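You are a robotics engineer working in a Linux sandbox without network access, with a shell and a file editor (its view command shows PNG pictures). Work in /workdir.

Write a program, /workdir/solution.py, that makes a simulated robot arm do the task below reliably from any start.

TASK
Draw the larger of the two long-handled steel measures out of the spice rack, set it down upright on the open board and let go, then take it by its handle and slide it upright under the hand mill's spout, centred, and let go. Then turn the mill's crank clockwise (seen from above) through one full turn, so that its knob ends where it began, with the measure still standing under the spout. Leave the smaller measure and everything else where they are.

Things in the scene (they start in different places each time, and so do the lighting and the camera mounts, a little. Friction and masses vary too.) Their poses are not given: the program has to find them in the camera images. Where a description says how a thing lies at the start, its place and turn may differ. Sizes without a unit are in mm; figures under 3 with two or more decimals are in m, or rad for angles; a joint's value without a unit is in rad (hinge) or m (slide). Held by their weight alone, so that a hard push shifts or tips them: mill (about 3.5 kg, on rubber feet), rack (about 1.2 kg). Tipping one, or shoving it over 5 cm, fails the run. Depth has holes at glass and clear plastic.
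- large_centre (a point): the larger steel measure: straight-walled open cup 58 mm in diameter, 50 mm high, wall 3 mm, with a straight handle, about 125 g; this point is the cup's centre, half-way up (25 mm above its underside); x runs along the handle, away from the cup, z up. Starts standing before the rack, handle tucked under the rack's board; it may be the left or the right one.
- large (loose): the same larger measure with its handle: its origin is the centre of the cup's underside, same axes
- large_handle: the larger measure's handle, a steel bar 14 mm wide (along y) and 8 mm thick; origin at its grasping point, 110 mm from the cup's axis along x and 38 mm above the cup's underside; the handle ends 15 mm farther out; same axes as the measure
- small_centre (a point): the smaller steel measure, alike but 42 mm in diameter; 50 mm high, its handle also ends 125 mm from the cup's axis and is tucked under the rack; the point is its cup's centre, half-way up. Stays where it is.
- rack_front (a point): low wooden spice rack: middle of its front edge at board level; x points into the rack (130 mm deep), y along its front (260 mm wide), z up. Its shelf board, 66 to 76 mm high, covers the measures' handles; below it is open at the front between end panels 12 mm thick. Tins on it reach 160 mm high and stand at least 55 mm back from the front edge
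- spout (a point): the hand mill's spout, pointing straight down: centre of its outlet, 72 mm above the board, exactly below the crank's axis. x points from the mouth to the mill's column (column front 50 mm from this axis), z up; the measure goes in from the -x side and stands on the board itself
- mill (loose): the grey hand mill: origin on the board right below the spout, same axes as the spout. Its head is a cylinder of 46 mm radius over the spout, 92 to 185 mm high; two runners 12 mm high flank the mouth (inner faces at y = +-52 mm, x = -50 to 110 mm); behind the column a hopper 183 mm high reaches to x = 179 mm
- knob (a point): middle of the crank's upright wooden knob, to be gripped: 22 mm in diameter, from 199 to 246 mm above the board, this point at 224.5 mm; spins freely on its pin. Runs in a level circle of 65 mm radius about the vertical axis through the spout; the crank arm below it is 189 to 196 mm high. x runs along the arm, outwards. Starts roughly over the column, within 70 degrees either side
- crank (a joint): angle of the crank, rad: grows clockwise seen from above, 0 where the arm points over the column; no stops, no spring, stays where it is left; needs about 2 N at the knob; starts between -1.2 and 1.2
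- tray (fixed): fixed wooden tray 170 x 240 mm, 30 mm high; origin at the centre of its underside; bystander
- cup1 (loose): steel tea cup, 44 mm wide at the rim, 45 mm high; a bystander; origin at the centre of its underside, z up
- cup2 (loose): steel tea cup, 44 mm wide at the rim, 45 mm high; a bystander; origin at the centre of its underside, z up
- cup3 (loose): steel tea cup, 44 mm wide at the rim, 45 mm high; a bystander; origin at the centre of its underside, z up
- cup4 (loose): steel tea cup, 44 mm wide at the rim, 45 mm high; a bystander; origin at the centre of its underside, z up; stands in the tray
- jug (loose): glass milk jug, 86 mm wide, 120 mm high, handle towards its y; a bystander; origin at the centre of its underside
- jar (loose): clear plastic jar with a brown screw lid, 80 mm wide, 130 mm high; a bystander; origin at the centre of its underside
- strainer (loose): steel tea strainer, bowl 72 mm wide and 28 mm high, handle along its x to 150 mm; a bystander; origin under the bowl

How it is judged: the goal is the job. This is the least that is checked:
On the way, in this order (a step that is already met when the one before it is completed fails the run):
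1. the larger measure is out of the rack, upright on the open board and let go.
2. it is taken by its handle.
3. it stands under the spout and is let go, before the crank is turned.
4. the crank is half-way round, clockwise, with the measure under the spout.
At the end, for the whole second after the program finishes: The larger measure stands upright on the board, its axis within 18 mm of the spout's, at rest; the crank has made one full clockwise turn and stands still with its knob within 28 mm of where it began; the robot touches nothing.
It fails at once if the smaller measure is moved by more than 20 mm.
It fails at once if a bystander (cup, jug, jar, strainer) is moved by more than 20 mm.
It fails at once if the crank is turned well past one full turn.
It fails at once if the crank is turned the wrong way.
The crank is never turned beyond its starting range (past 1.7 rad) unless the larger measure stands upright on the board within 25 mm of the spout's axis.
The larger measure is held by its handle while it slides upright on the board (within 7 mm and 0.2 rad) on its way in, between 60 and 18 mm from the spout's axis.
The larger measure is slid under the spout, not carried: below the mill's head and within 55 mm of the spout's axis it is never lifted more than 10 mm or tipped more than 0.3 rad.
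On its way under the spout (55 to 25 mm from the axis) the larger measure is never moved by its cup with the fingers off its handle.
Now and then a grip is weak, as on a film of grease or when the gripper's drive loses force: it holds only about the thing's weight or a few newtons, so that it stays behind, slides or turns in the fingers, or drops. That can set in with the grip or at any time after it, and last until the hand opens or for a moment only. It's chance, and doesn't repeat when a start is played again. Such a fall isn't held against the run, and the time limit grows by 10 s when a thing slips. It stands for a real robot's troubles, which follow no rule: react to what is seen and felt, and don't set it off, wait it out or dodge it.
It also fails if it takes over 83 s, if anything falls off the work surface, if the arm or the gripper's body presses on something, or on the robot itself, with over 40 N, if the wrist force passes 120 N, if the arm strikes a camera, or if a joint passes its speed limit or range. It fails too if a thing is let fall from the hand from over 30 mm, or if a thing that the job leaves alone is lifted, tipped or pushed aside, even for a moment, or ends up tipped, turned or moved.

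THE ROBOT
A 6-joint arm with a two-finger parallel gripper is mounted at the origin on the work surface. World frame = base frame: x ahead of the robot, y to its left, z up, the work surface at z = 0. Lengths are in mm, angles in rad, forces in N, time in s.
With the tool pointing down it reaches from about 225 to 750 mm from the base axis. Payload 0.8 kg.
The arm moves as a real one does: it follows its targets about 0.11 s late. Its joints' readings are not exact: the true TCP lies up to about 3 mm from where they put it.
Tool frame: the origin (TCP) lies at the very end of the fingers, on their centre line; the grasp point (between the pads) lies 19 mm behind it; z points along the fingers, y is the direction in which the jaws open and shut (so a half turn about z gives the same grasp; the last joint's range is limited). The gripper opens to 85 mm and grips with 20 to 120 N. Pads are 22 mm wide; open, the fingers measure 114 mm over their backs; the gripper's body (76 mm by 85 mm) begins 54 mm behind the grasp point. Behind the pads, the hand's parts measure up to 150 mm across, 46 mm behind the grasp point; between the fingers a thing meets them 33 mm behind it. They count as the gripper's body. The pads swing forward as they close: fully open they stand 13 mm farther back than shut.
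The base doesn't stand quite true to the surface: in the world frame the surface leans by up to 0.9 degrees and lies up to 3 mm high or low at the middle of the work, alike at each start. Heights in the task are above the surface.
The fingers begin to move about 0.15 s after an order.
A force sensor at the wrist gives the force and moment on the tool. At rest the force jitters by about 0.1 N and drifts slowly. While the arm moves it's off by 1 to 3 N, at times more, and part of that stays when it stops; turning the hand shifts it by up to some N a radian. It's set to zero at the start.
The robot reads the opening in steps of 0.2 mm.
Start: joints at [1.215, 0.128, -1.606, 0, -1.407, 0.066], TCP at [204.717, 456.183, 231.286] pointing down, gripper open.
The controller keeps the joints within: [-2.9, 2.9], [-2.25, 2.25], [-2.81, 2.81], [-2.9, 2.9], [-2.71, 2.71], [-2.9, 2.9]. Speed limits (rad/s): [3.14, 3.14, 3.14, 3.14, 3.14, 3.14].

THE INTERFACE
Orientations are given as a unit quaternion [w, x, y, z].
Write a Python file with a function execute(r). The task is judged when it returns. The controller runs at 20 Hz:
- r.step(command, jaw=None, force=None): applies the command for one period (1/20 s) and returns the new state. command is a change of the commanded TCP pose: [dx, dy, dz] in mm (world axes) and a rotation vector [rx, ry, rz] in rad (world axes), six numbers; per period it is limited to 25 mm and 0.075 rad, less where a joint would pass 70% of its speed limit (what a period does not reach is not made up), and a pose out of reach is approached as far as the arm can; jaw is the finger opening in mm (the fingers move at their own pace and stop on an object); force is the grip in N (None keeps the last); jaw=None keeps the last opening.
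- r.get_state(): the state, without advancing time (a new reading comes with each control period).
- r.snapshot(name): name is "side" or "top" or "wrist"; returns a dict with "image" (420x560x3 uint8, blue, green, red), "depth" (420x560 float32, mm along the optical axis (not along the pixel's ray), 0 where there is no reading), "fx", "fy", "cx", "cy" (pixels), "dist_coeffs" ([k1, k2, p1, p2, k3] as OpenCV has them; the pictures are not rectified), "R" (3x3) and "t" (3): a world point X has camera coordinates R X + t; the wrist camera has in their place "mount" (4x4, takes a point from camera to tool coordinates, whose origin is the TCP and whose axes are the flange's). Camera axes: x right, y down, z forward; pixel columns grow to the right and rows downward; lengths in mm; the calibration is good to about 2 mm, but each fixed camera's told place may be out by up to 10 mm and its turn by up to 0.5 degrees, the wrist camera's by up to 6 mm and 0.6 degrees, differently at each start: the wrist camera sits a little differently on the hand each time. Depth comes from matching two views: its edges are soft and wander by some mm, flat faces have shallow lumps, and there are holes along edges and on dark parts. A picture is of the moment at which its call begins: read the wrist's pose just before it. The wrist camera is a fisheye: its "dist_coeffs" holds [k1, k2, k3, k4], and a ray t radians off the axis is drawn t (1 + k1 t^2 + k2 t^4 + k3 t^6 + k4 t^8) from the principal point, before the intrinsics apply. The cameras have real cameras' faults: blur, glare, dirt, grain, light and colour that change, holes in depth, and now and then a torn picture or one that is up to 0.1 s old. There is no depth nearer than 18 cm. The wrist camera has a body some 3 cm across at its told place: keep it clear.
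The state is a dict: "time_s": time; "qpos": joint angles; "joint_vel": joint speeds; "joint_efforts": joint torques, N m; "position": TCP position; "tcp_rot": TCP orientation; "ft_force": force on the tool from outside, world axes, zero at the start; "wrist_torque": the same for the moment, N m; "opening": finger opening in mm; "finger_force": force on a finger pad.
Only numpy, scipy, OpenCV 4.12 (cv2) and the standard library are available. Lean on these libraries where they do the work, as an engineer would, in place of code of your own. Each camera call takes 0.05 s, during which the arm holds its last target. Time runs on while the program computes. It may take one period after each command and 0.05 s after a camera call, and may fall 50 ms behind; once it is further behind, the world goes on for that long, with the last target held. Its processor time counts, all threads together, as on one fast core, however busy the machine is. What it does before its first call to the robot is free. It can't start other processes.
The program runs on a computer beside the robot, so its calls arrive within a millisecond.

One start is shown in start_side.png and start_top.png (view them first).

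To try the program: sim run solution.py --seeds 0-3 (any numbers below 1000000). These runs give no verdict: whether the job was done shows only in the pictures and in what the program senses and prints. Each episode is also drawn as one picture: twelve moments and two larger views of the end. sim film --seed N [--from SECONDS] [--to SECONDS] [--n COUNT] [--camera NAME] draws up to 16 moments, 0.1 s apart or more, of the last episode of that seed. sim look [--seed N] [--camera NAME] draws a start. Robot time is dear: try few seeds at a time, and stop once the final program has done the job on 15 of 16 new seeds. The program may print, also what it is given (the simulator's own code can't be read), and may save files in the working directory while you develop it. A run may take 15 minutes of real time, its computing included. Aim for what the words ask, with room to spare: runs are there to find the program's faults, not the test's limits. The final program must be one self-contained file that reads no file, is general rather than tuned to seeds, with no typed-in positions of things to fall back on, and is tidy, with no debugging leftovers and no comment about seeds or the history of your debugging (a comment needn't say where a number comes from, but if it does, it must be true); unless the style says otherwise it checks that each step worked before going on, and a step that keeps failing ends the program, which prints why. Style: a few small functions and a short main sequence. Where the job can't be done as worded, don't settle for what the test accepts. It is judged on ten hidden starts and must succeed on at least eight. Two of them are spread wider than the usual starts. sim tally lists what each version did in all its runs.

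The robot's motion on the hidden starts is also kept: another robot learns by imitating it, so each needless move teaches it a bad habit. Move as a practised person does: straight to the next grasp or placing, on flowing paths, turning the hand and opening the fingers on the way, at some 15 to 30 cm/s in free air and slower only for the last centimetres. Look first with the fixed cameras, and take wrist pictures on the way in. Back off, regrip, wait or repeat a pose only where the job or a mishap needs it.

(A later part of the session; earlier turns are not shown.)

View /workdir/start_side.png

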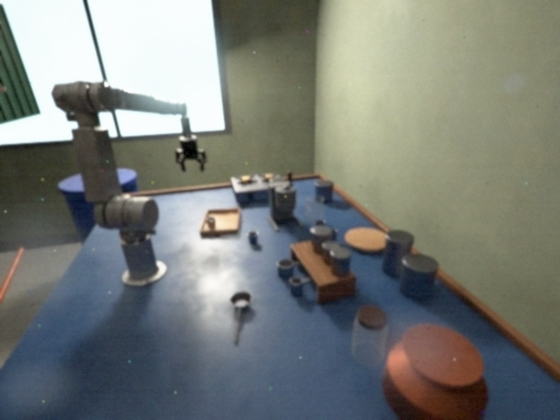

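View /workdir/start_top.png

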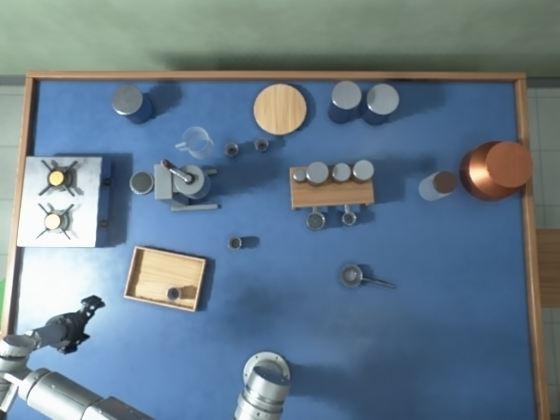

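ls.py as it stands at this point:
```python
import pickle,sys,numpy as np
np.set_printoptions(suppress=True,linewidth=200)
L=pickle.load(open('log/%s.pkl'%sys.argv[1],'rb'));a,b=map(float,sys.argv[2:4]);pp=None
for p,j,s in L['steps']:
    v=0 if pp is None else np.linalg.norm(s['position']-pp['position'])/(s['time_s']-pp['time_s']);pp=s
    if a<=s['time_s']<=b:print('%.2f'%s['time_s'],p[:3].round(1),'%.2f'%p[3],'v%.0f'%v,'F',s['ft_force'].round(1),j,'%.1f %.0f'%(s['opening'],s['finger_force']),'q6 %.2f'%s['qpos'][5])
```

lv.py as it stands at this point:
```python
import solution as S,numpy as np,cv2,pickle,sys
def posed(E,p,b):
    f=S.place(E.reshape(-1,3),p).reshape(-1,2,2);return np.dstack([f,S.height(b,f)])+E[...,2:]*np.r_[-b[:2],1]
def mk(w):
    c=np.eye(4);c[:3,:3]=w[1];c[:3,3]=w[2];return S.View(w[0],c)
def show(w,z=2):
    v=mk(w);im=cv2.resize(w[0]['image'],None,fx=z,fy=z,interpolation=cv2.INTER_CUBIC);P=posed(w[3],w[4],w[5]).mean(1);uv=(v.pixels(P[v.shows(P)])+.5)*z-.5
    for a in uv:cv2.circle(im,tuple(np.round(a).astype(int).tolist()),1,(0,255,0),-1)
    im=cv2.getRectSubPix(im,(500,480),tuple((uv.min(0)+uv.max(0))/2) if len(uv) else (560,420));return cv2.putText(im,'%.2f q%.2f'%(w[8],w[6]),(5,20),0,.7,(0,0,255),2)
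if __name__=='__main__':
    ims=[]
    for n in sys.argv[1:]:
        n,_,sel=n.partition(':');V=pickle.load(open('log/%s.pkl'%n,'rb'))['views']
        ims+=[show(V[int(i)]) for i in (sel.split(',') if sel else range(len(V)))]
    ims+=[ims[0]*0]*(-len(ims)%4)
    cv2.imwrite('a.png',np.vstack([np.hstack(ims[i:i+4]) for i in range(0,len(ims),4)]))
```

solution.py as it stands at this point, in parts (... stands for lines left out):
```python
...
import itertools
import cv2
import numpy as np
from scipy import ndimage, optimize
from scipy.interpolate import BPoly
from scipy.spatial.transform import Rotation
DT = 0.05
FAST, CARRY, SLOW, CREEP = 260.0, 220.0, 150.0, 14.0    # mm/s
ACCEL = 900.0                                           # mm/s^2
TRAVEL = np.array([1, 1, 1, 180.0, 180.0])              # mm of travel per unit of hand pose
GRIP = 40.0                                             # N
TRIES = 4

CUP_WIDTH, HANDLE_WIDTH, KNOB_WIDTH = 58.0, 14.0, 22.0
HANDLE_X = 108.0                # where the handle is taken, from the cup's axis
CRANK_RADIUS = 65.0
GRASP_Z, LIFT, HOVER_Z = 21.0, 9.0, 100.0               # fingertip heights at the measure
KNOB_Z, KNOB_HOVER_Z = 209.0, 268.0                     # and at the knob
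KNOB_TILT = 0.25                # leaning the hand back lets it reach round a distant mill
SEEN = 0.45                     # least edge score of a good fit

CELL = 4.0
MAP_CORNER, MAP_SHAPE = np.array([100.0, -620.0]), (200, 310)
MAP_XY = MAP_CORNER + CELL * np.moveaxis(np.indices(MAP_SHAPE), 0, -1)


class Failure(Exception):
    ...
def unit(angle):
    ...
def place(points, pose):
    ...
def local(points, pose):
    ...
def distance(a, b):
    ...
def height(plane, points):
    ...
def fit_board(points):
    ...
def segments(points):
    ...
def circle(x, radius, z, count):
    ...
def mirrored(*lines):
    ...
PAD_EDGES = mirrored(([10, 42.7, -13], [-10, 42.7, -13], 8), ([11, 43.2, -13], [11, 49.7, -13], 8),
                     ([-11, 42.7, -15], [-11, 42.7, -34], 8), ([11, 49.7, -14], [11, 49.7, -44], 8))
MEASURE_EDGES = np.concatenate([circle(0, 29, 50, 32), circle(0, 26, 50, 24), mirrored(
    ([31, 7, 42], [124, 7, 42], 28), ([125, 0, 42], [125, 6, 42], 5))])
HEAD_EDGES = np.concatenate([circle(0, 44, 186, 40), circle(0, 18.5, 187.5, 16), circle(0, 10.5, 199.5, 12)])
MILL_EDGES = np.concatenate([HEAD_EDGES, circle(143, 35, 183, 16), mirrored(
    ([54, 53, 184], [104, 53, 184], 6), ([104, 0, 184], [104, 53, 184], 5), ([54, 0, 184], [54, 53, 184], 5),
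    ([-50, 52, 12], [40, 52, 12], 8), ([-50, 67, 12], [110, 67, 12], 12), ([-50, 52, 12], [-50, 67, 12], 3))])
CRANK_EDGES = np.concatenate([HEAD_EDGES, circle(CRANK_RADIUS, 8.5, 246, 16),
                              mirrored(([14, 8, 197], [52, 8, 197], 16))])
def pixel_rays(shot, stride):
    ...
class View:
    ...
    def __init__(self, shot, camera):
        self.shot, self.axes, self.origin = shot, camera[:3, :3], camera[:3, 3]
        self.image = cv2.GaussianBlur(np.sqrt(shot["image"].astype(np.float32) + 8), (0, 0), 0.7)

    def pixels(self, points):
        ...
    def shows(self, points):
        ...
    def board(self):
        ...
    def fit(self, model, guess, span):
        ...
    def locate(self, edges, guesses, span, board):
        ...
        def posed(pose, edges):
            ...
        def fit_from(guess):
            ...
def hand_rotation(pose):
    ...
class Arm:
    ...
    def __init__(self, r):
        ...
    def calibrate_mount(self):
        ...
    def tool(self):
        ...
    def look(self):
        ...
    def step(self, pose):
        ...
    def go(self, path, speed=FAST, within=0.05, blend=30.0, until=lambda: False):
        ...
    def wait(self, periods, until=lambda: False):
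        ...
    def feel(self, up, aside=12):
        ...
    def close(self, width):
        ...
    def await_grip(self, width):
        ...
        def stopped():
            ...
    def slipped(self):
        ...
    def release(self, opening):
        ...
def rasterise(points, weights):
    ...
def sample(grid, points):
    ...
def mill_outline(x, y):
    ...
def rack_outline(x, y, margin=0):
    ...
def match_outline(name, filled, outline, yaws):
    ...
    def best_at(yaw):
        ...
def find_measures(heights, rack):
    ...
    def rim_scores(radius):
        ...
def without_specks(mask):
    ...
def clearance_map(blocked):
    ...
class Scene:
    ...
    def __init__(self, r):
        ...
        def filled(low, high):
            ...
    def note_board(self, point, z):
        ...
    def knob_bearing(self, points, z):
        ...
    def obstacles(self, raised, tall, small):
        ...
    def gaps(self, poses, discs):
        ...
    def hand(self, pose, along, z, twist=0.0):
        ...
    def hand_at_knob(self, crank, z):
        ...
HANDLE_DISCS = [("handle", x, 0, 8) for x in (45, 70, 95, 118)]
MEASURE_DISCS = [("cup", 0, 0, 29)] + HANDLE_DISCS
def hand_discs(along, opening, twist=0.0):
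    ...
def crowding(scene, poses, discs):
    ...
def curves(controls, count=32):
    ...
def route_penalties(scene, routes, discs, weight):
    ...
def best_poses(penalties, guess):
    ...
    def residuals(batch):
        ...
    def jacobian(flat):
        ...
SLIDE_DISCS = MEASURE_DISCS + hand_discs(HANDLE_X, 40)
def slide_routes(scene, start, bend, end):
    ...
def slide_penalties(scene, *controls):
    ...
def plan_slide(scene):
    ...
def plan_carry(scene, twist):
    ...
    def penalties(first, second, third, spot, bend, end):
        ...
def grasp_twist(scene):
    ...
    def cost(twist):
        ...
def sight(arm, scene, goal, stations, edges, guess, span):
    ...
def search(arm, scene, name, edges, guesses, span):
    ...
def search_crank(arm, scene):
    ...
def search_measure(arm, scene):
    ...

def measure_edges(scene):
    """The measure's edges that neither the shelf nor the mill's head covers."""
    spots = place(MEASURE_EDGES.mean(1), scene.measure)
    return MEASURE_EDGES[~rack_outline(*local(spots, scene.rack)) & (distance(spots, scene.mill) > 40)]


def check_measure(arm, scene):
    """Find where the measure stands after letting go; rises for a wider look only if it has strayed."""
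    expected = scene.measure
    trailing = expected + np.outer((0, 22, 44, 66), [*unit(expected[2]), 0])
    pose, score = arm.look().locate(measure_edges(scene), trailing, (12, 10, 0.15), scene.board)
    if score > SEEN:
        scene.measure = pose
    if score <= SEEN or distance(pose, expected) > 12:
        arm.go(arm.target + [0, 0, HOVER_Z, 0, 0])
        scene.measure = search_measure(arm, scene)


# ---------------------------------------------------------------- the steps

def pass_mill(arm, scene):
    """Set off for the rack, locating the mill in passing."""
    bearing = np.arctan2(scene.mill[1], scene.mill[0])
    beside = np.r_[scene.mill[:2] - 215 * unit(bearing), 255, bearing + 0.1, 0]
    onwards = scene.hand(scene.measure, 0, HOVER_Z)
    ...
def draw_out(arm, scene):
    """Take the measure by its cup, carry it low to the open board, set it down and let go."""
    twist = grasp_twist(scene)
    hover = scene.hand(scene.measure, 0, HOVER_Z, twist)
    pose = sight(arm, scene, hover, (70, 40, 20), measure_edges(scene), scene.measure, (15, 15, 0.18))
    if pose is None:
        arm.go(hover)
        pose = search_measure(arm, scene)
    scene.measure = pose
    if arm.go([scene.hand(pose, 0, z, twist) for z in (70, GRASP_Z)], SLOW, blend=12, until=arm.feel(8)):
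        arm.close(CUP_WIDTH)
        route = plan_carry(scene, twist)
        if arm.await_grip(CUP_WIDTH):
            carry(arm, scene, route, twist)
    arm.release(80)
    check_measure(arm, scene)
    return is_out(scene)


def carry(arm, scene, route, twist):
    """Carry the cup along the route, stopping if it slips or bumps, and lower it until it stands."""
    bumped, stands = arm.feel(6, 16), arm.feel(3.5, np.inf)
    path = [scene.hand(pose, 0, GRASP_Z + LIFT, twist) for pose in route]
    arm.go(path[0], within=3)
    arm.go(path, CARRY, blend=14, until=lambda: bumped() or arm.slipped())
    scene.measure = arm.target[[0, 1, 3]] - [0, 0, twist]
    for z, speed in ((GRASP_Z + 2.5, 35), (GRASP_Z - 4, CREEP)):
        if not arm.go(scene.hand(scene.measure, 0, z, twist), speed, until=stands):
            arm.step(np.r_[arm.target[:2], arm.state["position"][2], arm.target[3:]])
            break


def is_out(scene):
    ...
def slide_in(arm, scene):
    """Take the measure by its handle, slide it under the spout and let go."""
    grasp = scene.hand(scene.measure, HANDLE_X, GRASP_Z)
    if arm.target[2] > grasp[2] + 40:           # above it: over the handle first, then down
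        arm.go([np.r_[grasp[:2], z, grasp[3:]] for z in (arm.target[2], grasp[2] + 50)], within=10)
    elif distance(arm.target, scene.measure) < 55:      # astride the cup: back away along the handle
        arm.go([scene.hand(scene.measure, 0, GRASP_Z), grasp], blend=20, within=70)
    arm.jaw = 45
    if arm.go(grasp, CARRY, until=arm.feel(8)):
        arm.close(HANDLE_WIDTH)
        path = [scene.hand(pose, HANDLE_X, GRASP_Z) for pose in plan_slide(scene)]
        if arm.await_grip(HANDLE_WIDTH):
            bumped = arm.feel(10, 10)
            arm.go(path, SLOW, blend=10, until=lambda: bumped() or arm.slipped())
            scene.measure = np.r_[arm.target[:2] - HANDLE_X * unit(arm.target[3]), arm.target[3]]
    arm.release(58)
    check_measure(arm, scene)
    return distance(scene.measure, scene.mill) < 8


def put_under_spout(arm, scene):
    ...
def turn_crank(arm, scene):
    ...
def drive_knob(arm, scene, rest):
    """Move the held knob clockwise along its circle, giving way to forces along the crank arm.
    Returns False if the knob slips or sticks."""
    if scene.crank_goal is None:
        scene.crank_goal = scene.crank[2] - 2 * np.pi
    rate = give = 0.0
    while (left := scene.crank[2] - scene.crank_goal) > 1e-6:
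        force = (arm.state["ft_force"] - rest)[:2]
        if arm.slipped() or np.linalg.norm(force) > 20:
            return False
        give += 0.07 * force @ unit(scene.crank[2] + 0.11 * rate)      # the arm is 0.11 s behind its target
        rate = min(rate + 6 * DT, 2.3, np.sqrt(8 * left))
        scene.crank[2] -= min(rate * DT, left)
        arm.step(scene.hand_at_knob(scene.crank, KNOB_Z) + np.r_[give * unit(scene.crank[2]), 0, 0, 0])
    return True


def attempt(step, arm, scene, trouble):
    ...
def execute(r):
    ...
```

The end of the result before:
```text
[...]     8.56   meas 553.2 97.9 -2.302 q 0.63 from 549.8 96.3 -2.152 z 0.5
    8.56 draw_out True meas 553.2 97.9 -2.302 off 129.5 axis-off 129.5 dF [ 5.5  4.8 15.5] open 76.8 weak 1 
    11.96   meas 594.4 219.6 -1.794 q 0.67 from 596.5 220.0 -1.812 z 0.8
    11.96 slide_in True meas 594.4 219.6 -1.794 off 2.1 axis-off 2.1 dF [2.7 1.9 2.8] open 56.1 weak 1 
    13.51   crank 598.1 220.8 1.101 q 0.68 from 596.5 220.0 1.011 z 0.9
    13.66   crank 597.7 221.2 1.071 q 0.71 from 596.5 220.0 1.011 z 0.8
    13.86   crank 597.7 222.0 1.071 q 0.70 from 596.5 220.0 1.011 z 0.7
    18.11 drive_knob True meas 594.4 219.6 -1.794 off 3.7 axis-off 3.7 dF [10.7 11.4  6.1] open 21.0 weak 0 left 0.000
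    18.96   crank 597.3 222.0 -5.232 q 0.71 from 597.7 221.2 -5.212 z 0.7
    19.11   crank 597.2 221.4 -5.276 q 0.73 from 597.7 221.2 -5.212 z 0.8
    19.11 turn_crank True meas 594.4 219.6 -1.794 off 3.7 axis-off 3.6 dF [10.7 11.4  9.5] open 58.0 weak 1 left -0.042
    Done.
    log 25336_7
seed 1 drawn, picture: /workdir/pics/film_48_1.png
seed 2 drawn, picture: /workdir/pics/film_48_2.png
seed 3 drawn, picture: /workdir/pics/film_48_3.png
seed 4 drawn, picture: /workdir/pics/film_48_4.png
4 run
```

```bash
cd /workdir; python3 ls.py 25336_7 4.7 5.8; python3 ls.py 25336_7 5.8 8.6 | awk 'NR%4==0'; echo; python3 ls.py 25336_7 14.6 18.4 | awk 'NR%3==0'; cat > an4.py <<'E'
from lv import *
import glob,os
np.set_printoptions(suppress=True,linewidth=200,precision=2)
rng=np.random.default_rng(0)
for n in sorted(glob.glob('log/*.pkl'),key=os.path.getmtime)[-8:]:
    V=pickle.load(open(n,'rb'))['views'];o=[]
    for w in [V[i] for i in (1,4,-7,-6,-4)]:
        v=mk(w);f=[]
        for a in np.linspace(0,6.28,8,endpoint=False)+.4: f.append(v.locate(w[3],w[4]+np.r_[40*S.unit(a),0],(12,12,.2),w[5])[1])
        o.append('%.2f/%.2f'%(w[6],max(f)))
    print(n,o)
E
python3 an4.py
```

```text
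4.71 [ 540.2 -114.9   20.1] 0.15 v3 F [ 0.   2.  -0.1] 46.0 79.5 0 q6 -0.30
4.76 [ 540.2 -114.9   20.1] 0.15 v2 F [0.1 2.1 0.1] 46.0 72.7 0 q6 -0.30
4.81 [ 540.2 -114.9   20.1] 0.15 v1 F [-0.   1.9  0. ] 46.0 65.9 0 q6 -0.30
4.86 [ 540.2 -114.9   20.1] 0.15 v2 F [-1.   5.7 13.4] 46.0 58.6 11 q6 -0.30
4.91 [ 540.2 -114.9   20.1] 0.15 v15 F [ 1.2  2.  -0.6] 46.0 57.6 43 q6 -0.30
4.96 [ 540.2 -114.9   20.1] 0.15 v1 F [0.1 2.3 0.4] 46.0 57.6 43 q6 -0.30
5.01 [ 540.2 -114.9   22.4] 0.15 v0 F [0.  2.3 0.4] 46.0 57.6 43 q6 -0.30
5.06 [ 540.2 -114.9   26.3] 0.15 v5 F [ 0.1  2.3 -1.8] 46.0 57.6 43 q6 -0.30
5.11 [ 538.1 -115.1   29.7] 0.14 v31 F [-0.2  2.5 -2.1] 46.0 57.6 40 q6 -0.30
5.16 [ 534.1 -115.5   32.3] 0.13 v61 F [ 0.7  2.6 -1.6] 46.0 57.1 46 q6 -0.29
5.21 [ 528.3 -116.2   33.6] 0.12 v78 F [ 1.2  2.1 -1.2] 46.0 57.1 46 q6 -0.29
5.26 [ 520.8 -117.    33.5] 0.11 v90 F [ 1.8  1.6 -0.5] 46.0 57.1 46 q6 -0.29
5.31 [ 511.6 -117.8   32.3] 0.09 v123 F [ 0.7  2.3 -0.3] 46.0 57.1 46 q6 -0.28
5.36 [ 501.2 -118.4   31. ] 0.07 v150 F [ 0.1  2.6 -0.7] 46.0 57.1 46 q6 -0.27
5.41 [ 490.9 -118.7   30.4] 0.05 v181 F [ 0.5  2.  -1.5] 46.0 57.1 46 q6 -0.25
5.46 [ 480.8 -118.4   30.3] 0.03 v204 F [-0.1  1.4 -1.5] 46.0 57.1 46 q6 -0.24
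5.51 [ 470.8 -117.5   30.4] 0.00 v211 F [ 0.2  2.3 -1.4] 46.0 57.1 46 q6 -0.22
5.56 [ 461.7 -115.5   30.5] -0.03 v206 F [ 0.4  2.1 -1.4] 46.0 57.1 46 q6 -0.20
5.61 [ 453.9 -112.2   30.6] -0.07 v196 F [ 0.5  1.8 -0.9] 46.0 57.1 46 q6 -0.17
5.66 [ 447.8 -107.8   30.8] -0.11 v183 F [-0.3  2.5 -0.9] 46.0 57.1 46 q6 -0.14
5.71 [ 443.1 -102.9   30.9] -0.16 v166 F [-0.1  1.7  0.1] 46.0 57.1 46 q6 -0.10
5.76 [440.4 -97.4  31. ] -0.21 v148 F [ 0.3  1.7 -0.3] 46.0 57.1 46 q6 -0.05
5.96 [439.  -74.1  31.2] -0.42 v116 F [-0.1  2.3 -1.2] 46.0 57.1 46 q6 0.19
6.16 [444.5 -51.1  31.3] -0.62 v118 F [ 0.6  2.5 -2. ] 46.0 57.1 46 q6 0.45
6.36 [453.4 -28.9  31.3] -0.83 v120 F [ 0.1  2.8 -1.3] 46.0 57.1 46 q6 0.71
6.56 [464.2  -7.4  31.2] -1.03 v120 F [ 2.   3.4 -0.9] 46.0 57.1 46 q6 0.96
6.76 [476.4  13.4  31.2] -1.24 v120 F [ 1.5  3.7 -1.7] 46.0 57.1 46 q6 1.21
6.96 [489.8  33.5  31.1] -1.44 v121 F [ 3.   2.7 -0.4] 46.0 57.1 46 q6 1.45
7.16 [504.4  52.9  31. ] -1.65 v121 F [ 2.5  2.2 -1.4] 46.0 57.1 46 q6 1.69
7.36 [520.6  71.3  30.9] -1.85 v122 F [ 3.4  2.2 -0.8] 46.0 57.1 46 q6 1.93
7.56 [537.7  87.1  30.7] -2.04 v121 F [ 3.4  2.6 -0.4] 46.0 57.1 46 q6 2.16
7.76 [548.5  95.3  30.6] -2.14 v76 F [ 4.2  1.8 -0.9] 46.0 57.1 46 q6 2.32
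7.96 [549.8  96.3  27.1] -2.15 v16 F [ 3.4  2.6 -0.6] 46.0 57.1 46 q6 2.38
8.16 [549.8  96.3  22.7] -2.15 v26 F [ 3.8  1.7 -1.1] 46.0 57.1 46 q6 2.38
8.36 [549.8  96.3  24.4] -2.15 v4 F [3.5 1.2 4.7] 80 57.1 46 q6 2.38
8.56 [549.8  96.3  24.4] -2.15 v2 F [3.6 2.1 0. ] 80 76.8 0 q6 2.38

14.71 [634.8 280.7 209.6] -2.05 v2 F [3.2 2.  0.4] 10.0 52.1 0 q6 2.40
14.86 [634.8 280.7 209.6] -2.05 v1 F [3.2 1.8 0.5] 10.0 29.7 0 q6 2.40
15.01 [634.8 280.7 209.6] -2.05 v0 F [1.2 1.  5.1] 10.0 21.0 39 q6 2.40
15.16 [639.7 277.4 209.5] -2.05 v15 F [1.  2.6 2.5] 10.0 21.0 39 q6 2.40
15.31 [650.8 268.  209.2] -2.05 v79 F [1.2 3.4 3.1] 10.0 21.0 39 q6 2.39
15.46 [662.7 250.  208.9] -2.05 v136 F [-0.3  4.   5.4] 10.0 21.0 39 q6 2.37
15.61 [667.7 228.5 208.6] -2.05 v151 F [0.1 4.2 6.1] 10.0 21.0 39 q6 2.33
15.76 [664.8 206.8 208.5] -2.05 v143 F [0.5 5.  6.9] 10.0 21.0 39 q6 2.30
15.91 [655.  187.4 208.5] -2.05 v145 F [2.8 5.2 5.2] 10.0 21.0 39 q6 2.27
16.06 [639.6 172.4 208.6] -2.05 v145 F [3.6 4.2 4.5] 10.0 21.0 39 q6 2.24
16.21 [620.1 163.5 208.9] -2.05 v143 F [4.8 4.  3.9] 10.0 21.0 39 q6 2.22
16.36 [598.8 161.6 209.3] -2.05 v142 F [6.1 2.1 2.7] 10.0 21.0 39 q6 2.22
16.51 [578.1 166.9 209.7] -2.05 v141 F [6.  0.2 2.8] 10.0 21.0 39 q6 2.22
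16.66 [560.1 178.5 210.1] -2.05 v140 F [ 4.7 -3.5  3.4] 10.0 21.0 39 q6 2.24
16.81 [546.5 195.5 210.5] -2.05 v144 F [-0.  -5.5  6.3] 10.0 21.0 40 q6 2.27
16.96 [538.7 216.3 210.7] -2.05 v154 F [-4.4 -5.2  8.6] 10.0 21.0 40 q6 2.31
17.11 [538.2 239.1 210.9] -2.05 v160 F [-3.1 -2.   5.8] 10.0 21.0 39 q6 2.36
17.26 [546.4 261.  210.9] -2.05 v159 F [-0.9 -0.5  4.8] 10.0 21.0 39 q6 2.40
17.41 [561.9 278.8 210.8] -2.05 v160 F [-0.5  0.3  4.4] 10.0 21.0 39 q6 2.43
17.56 [582.9 289.9 210.5] -2.05 v159 F [0.3 1.4 4.6] 10.0 21.0 39 q6 2.44
17.71 [606.  293.  210.2] -2.05 v158 F [ 1.3 -1.6  4.9] 10.0 21.0 39 q6 2.44
17.86 [623.4 289.4 209.8] -2.05 v135 F [ 0.  -2.1  6.4] 10.0 21.0 40 q6 2.43
18.01 [633.3 284.7 209.7] -2.05 v89 F [-0.2 -1.8  6.8] 10.0 21.0 40 q6 2.42
18.16 [635.9 282.7 209.6] -2.05 v41 F [ 0.  -0.4  6.1] 58 21.0 40 q6 2.41
18.31 [635.9 282.7 209.6] -2.05 v7 F [3.4 1.9 0.2] 58 26.9 0 q6 2.41
log/16473_1.pkl ['0.60/0.34', '0.71/0.33', '0.64/0.49', '0.64/0.39', '0.57/0.36']
log/19775_2.pkl ['0.59/0.43', '0.69/0.38', '0.71/0.54', '0.77/0.47', '0.65/0.42']
log/19776_3.pkl ['0.58/0.41', '0.67/0.37', '0.62/0.43', '0.72/0.54', '0.64/0.51']
log/23105_4.pkl ['0.59/0.50', '0.71/0.37', '0.71/0.50', '0.77/0.62', '0.56/0.40']
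log/25330_5.pkl ['0.46/0.40', '0.59/0.37', '0.58/0.44', '0.63/0.32', '0.58/0.41']
log/25334_6.pkl ['0.58/0.46', '0.71/0.39', '0.61/0.44', '0.67/0.40', '0.71/0.52']
log/25336_7.pkl ['0.62/0.48', '0.68/0.41', '0.63/0.42', '0.67/0.38', '0.71/0.43']
log/25333_8.pkl ['0.59/0.34', '0.70/0.31', '0.64/0.46', '0.62/0.33', '0.62/0.43']
```

```bash
cd /workdir; python3 - <<'E'
s=open('solution.py').read()
def rep(a,b):
    global s
    assert a in s,a
    s=s.replace(a,b)
rep('''        self.image = cv2.GaussianBlur(np.sqrt(shot["image"].astype(np.float32) + 8), (0, 0), 0.7)
''','''        image = cv2.GaussianBlur(np.sqrt(shot["image"].astype(np.float32) + 8), (0, 0), 0.7)
        self.image = image * max(1, 10 / image[:240].mean())        # a dim picture is brightened
''')
rep("SEEN = 0.45                     # least edge score of a good fit","SEEN, SURE = 0.45, 0.52         # least edge scores of a usable fit and of one that needs no second look")
a=s.index('def check_measure');b=s.index('# ---------------------------------------------------------------- the steps')
s=s[:a]+'''def check_measure(arm, scene, held):
    """Find where the measure stands after letting go; rises for a wider look only if it has strayed."""
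    if held:
        expected, along = scene.measure, distance(arm.target, scene.measure)
        slips = ((0, 0), (0, -0.28), (0, 0.28), (22, 0), (44, 0), (66, 0))
        guesses = [np.r_[arm.target[:2] + (behind - along) * unit(expected[2] + turn), expected[2] + turn]
                   for behind, turn in slips]
        pose, score = arm.look().locate(measure_edges(scene), guesses, (12, 10, 0.15), scene.board)
        if score > SURE:
            scene.measure = pose
            if distance(pose, expected) < 12:
                return
    arm.go(arm.target + [0, 0, HOVER_Z, 0, 0])
    scene.measure = search_measure(arm, scene)


'''+s[b:]
rep('''    scene.measure = pose
    if arm.go([scene.hand(pose''','''    scene.measure, held = pose, False
    if arm.go([scene.hand(pose''')
rep('''        if arm.await_grip(CUP_WIDTH):
            carry(arm, scene, route, twist)
    arm.release(80)
    check_measure(arm, scene)''','''        held = arm.await_grip(CUP_WIDTH) and carry(arm, scene, route, twist)
    arm.release(80)
    check_measure(arm, scene, held)''')
rep('''    """Carry the cup along the route, stopping if it slips or bumps, and lower it until it stands."""''','''    """Carry the cup along the route and lower it until it stands. Returns False if a slip or a bump cut it short."""''')
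rep('''    arm.go(path[0], within=3)
    arm.go(path, CARRY''','''    arm.go(path[0], 60, within=4)
    arrived = arm.go(path, CARRY''')
rep('''arm.target[3:]])
            break
''','''arm.target[3:]])
            break
    return arrived
''')
rep('''    arm.jaw = 45
''','''    arm.jaw, held = 45, False
''')
rep("            arm.go(path, SLOW, blend=10","            held = arm.go(path, SLOW, blend=10")
rep("    check_measure(arm, scene)\n","    check_measure(arm, scene, held)\n")
rep('''    rate = give = 0.0
''','''    rate, outwards, upwards = 0.0, 0.0, 0.0
''')
rep('''force = (arm.state["ft_force"] - rest)[:2]''','''force = arm.state["ft_force"] - rest''')
rep('''        give += 0.07 * force @ unit(scene.crank[2] + 0.11 * rate)      # the arm is 0.11 s behind its target
''','''        outwards += 0.06 * force[:2] @ unit(scene.crank[2] + 0.11 * rate)   # the arm is 0.11 s behind its target
        upwards += 0.03 * force[2]
''')
rep("scene.hand_at_knob(scene.crank, KNOB_Z) + np.r_[give * unit","scene.hand_at_knob(scene.crank, KNOB_Z + upwards) + np.r_[outwards * unit")
rep("giving way to forces along the crank arm.","giving way to all forces but the one that turns it.")
open('solution.py','w').write(s)
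E
cat > inj.py <<'E'

# fault injection: (function, steps after entry, jaw forced, for how many steps, hide the slip)
_done=set();_act=[None]
def _inj(n,after,jaw,dur,hide):
    f=globals()[n]
    def g(a,sc,*k):
        if n not in _done:_done.add(n);_act[0]=[after,jaw,dur,hide,n]
        try:return f(a,sc,*k)
        finally:_act[0]=None
    globals()[n]=g
_st2=Arm.step
def _step2(s,p):
    a=_act[0];j=s.jaw
    if a and s.jaw<50 and s.jaw!=45 and (a[4]!='slide_in' or np.any(s.velocity)):
        a[0]-=1
        if -a[2]<a[0]<=0:s.jaw=a[1]
    _st2(s,p);s.jaw=j
Arm.step=_step2
_sl=Arm.slipped
Arm.slipped=lambda s:False if _act[0] and _act[0][3] else _sl(s)
E
(cat solution.py patch.py inj.py; echo "_inj('carry',6,66,8,False);_inj('slide_in',14,24,8,False);_inj('drive_knob',22,50,10,False)") > devA.py
(cat solution.py patch.py inj.py; echo "_inj('carry',40,62,3,True);_inj('slide_in',14,17,7,True);_inj('drive_knob',8,40,6,False)") > devB.py
sim run devA.py --seeds 5; sim run devB.py --seeds 6
```

```text
seed 5: ran (27.49 s, 2.29 s of it while the program computed)
  peaks (forces smoothed over 0.04 s; joint_speed as a share of its limit): {'wrist_N': 21.55, 'joint_speed': 0.38}
  printed:
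    2.15   mill 594.6 265.0 1.359 q 0.58 from 596.0 264.0 1.400 z 1.2
    2.35   mill 595.0 265.0 1.355 q 0.57 from 596.0 264.0 1.400 z 1.1
    2.55   mill 595.3 262.0 1.448 q 0.51 from 596.0 264.0 1.400 z 0.9
    3.65   meas 554.6 -144.2 -0.184 q 0.65 from 554.5 -146.1 -0.200 z -1.7
    3.85   meas 555.1 -143.7 -0.207 q 0.68 from 554.5 -146.1 -0.200 z -1.7
    4.00   meas 555.7 -143.7 -0.217 q 0.69 from 554.5 -146.1 -0.200 z -1.8
    6.12 carry False meas 505.2 -128.6 -0.283 off 403.8 axis-off 403.8 dF [ 4.1  1.7 20.8] open 54.4 weak 0 
    7.27   meas 520.4 -133.4 -0.244 q 0.71 from 465.2 -168.6 -0.683 z -1.1
    7.27 search 520.4 -133.4 -0.244 meas 505.2 -128.6 -0.283 off 403.8 axis-off 403.8 dF [1.  0.7 0.6] open 80.0 weak 0 
    7.27 draw_out False meas 520.4 -133.4 -0.244 off 405.4 axis-off 405.4 dF [ 7.8  2.5 20.8] open 80.0 weak 0 
    7.76   meas 520.4 -133.4 -0.244 q 0.75 from 520.4 -133.4 -0.244 z -1.3
    7.81   meas 520.4 -133.4 -0.244 q 0.75 from 520.4 -133.4 -0.244 z -1.3
    8.01   meas 520.4 -133.4 -0.244 q 0.74 from 520.4 -133.4 -0.244 z -1.3
    12.26 carry True meas 576.3 133.5 -1.883 off 132.9 axis-off 132.9 dF [ 2.8  2.9 10.2] open 57.8 weak 0 
    12.56   meas 576.8 134.0 -1.879 q 0.63 from 576.3 133.5 -1.883 z 0.2
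    12.56 draw_out True meas 576.8 134.0 -1.879 off 132.2 axis-off 132.2 dF [ 2.8  4.1 10.2] open 77.3 weak 0 
    15.86   meas 644.3 280.9 -1.734 q 0.88 from 552.3 210.5 -2.178 z 0.4
    15.86 search 644.3 280.9 -1.734 meas 592.3 250.5 -1.778 off 14.8 axis-off 14.8 dF [0.5 0.4 0.8] open 58.0 weak 0 
    15.86 slide_in False meas 644.3 280.9 -1.734 off 51.8 axis-off 51.8 dF [1.6 2.7 2.7] open 58.0 weak 0 
    19.39   meas 666.7 319.4 -1.778 q 0.80 from 604.3 240.9 -2.134 z 0.4
    19.39 search 666.7 319.4 -1.778 meas 644.3 280.9 -1.734 off 51.8 axis-off 51.8 dF [0.3 0.4 0.4] open 58.0 weak 0 
    19.39 slide_in False meas 666.7 319.4 -1.778 off 90.0 axis-off 90.0 dF [2.4 1.6 2.6] open 58.0 weak 4 
    22.72   meas 668.2 327.4 -1.778 q 0.84 from 626.7 279.4 -2.178 z 0.4
    22.72 search 668.2 327.4 -1.778 meas 666.7 319.4 -1.778 off 90.0 axis-off 90.0 dF [0.6 1.  0.3] open 58.0 weak 0 
    22.72 slide_in False meas 668.2 327.4 -1.778 off 96.2 axis-off 96.2 dF [ 8.9 22.6 21.8] open 58.0 weak 12 
    25.80   meas 669.6 335.4 -1.778 q 0.82 from 628.2 287.4 -2.178 z 0.5
    25.80 search 669.6 335.4 -1.778 meas 668.2 327.4 -1.778 off 96.2 axis-off 96.2 dF [0.7 0.3 1. ] open 58.0 weak 0 
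    25.80 slide_in False meas 669.6 335.4 -1.778 off 102.6 axis-off 102.6 dF [11.  22.5 23.9] open 58.0 weak 7 
    Stopped: the measure would not slide under the spout.
    log 31640_9
seed 5 drawn, picture: /workdir/pics/film_49_5.png
1 run
seed 6: ran (25.62 s, 0.97 s of it while the program computed)
  peaks (forces smoothed over 0.04 s; joint_speed as a share of its limit): {'wrist_N': 9.25, 'joint_speed': 0.4}
  printed:
    2.08   mill 551.0 239.7 1.581 q 0.55 from 552.0 240.0 1.600 z 2.7
    2.33   mill 552.0 240.0 1.580 q 0.58 from 552.0 240.0 1.600 z 2.3
    2.52   mill 552.4 240.9 1.585 q 0.60 from 552.0 240.0 1.600 z 2.5
    3.73   meas 530.6 -196.5 0.028 q 0.62 from 529.9 -204.3 0.090 z -0.8
    3.92   meas 529.5 -194.2 -0.054 q 0.68 from 529.9 -204.3 0.090 z -0.6
    4.08   meas 529.9 -194.5 -0.053 q 0.73 from 529.9 -204.3 0.090 z -0.7
    8.66 carry True meas 549.6 107.1 -1.762 off 132.9 axis-off 132.9 dF [4.6 3.3 3.3] open 46.0 weak 0 
    9.06   meas 520.2 47.1 -1.651 q 0.49 from 549.6 107.1 -1.762 z 1.3
    9.96   meas 521.6 48.9 -1.676 q 0.55 from 509.6 67.1 -2.162 z 1.3
    9.96 search 521.6 48.9 -1.676 meas 549.6 107.1 -1.762 off 132.9 axis-off 132.9 dF [0.6 0.5 0.8] open 80.0 weak 0 
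    9.96 draw_out True meas 521.6 48.9 -1.676 off 193.5 axis-off 193.5 dF [4.6 5.6 3.3] open 80.0 weak 1 
    14.62   meas 549.6 237.8 -1.572 q 0.66 from 552.0 240.0 -1.590 z 2.0
    14.62 slide_in True meas 549.6 237.8 -1.572 off 3.3 axis-off 3.3 dF [3.2 4.9 4.3] open 56.1 weak 5 
    16.12   crank 553.5 243.8 0.384 q 0.63 from 552.0 240.0 0.434 z 2.8
    16.27   crank 554.0 244.0 0.404 q 0.68 from 552.0 240.0 0.434 z 2.7
    16.47   crank 554.0 244.8 0.394 q 0.66 from 552.0 240.0 0.434 z 2.7
    18.17 drive_knob False meas 549.6 237.8 -1.572 off 7.6 axis-off 7.6 dF [4.8 4.8 6. ] open 26.7 weak 0 left 5.403
    18.87   crank 554.8 244.8 -0.224 q 0.68 from 554.0 244.0 -0.486 z 2.4
    19.02   crank 554.8 244.0 -0.196 q 0.70 from 554.0 244.0 -0.486 z 2.5
    19.22   crank 554.8 244.6 -0.216 q 0.70 from 554.0 244.0 -1.986 z 2.3
    19.22 search 554.8 244.6 -0.216 meas 549.6 237.8 -1.572 off 7.6 axis-off 7.6 dF [0.4 0.3 0.6] open 58.0 weak 0 left 5.403
    19.22 turn_crank False meas 549.6 237.8 -1.572 off 7.6 axis-off 8.6 dF [4.8 5.1 7.7] open 58.0 weak 1 left 5.674
    23.27 drive_knob True meas 549.6 237.8 -1.572 off 7.6 axis-off 8.6 dF [ 9.4 10.7  9.4] open 20.8 weak 0 left 0.000
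    24.12   crank 554.0 245.6 -5.903 q 0.66 from 554.8 244.6 -5.889 z 2.7
    24.27   crank 554.0 245.4 -5.909 q 0.68 from 554.8 244.6 -5.889 z 2.6
    24.27 turn_crank True meas 549.6 237.8 -1.572 off 7.6 axis-off 8.9 dF [13.8 12.7 10.3] open 58.0 weak 1 left -0.017
    Done.
    log 1070_10
seed 6 drawn, picture: /workdir/pics/film_50_6.png
1 run
```

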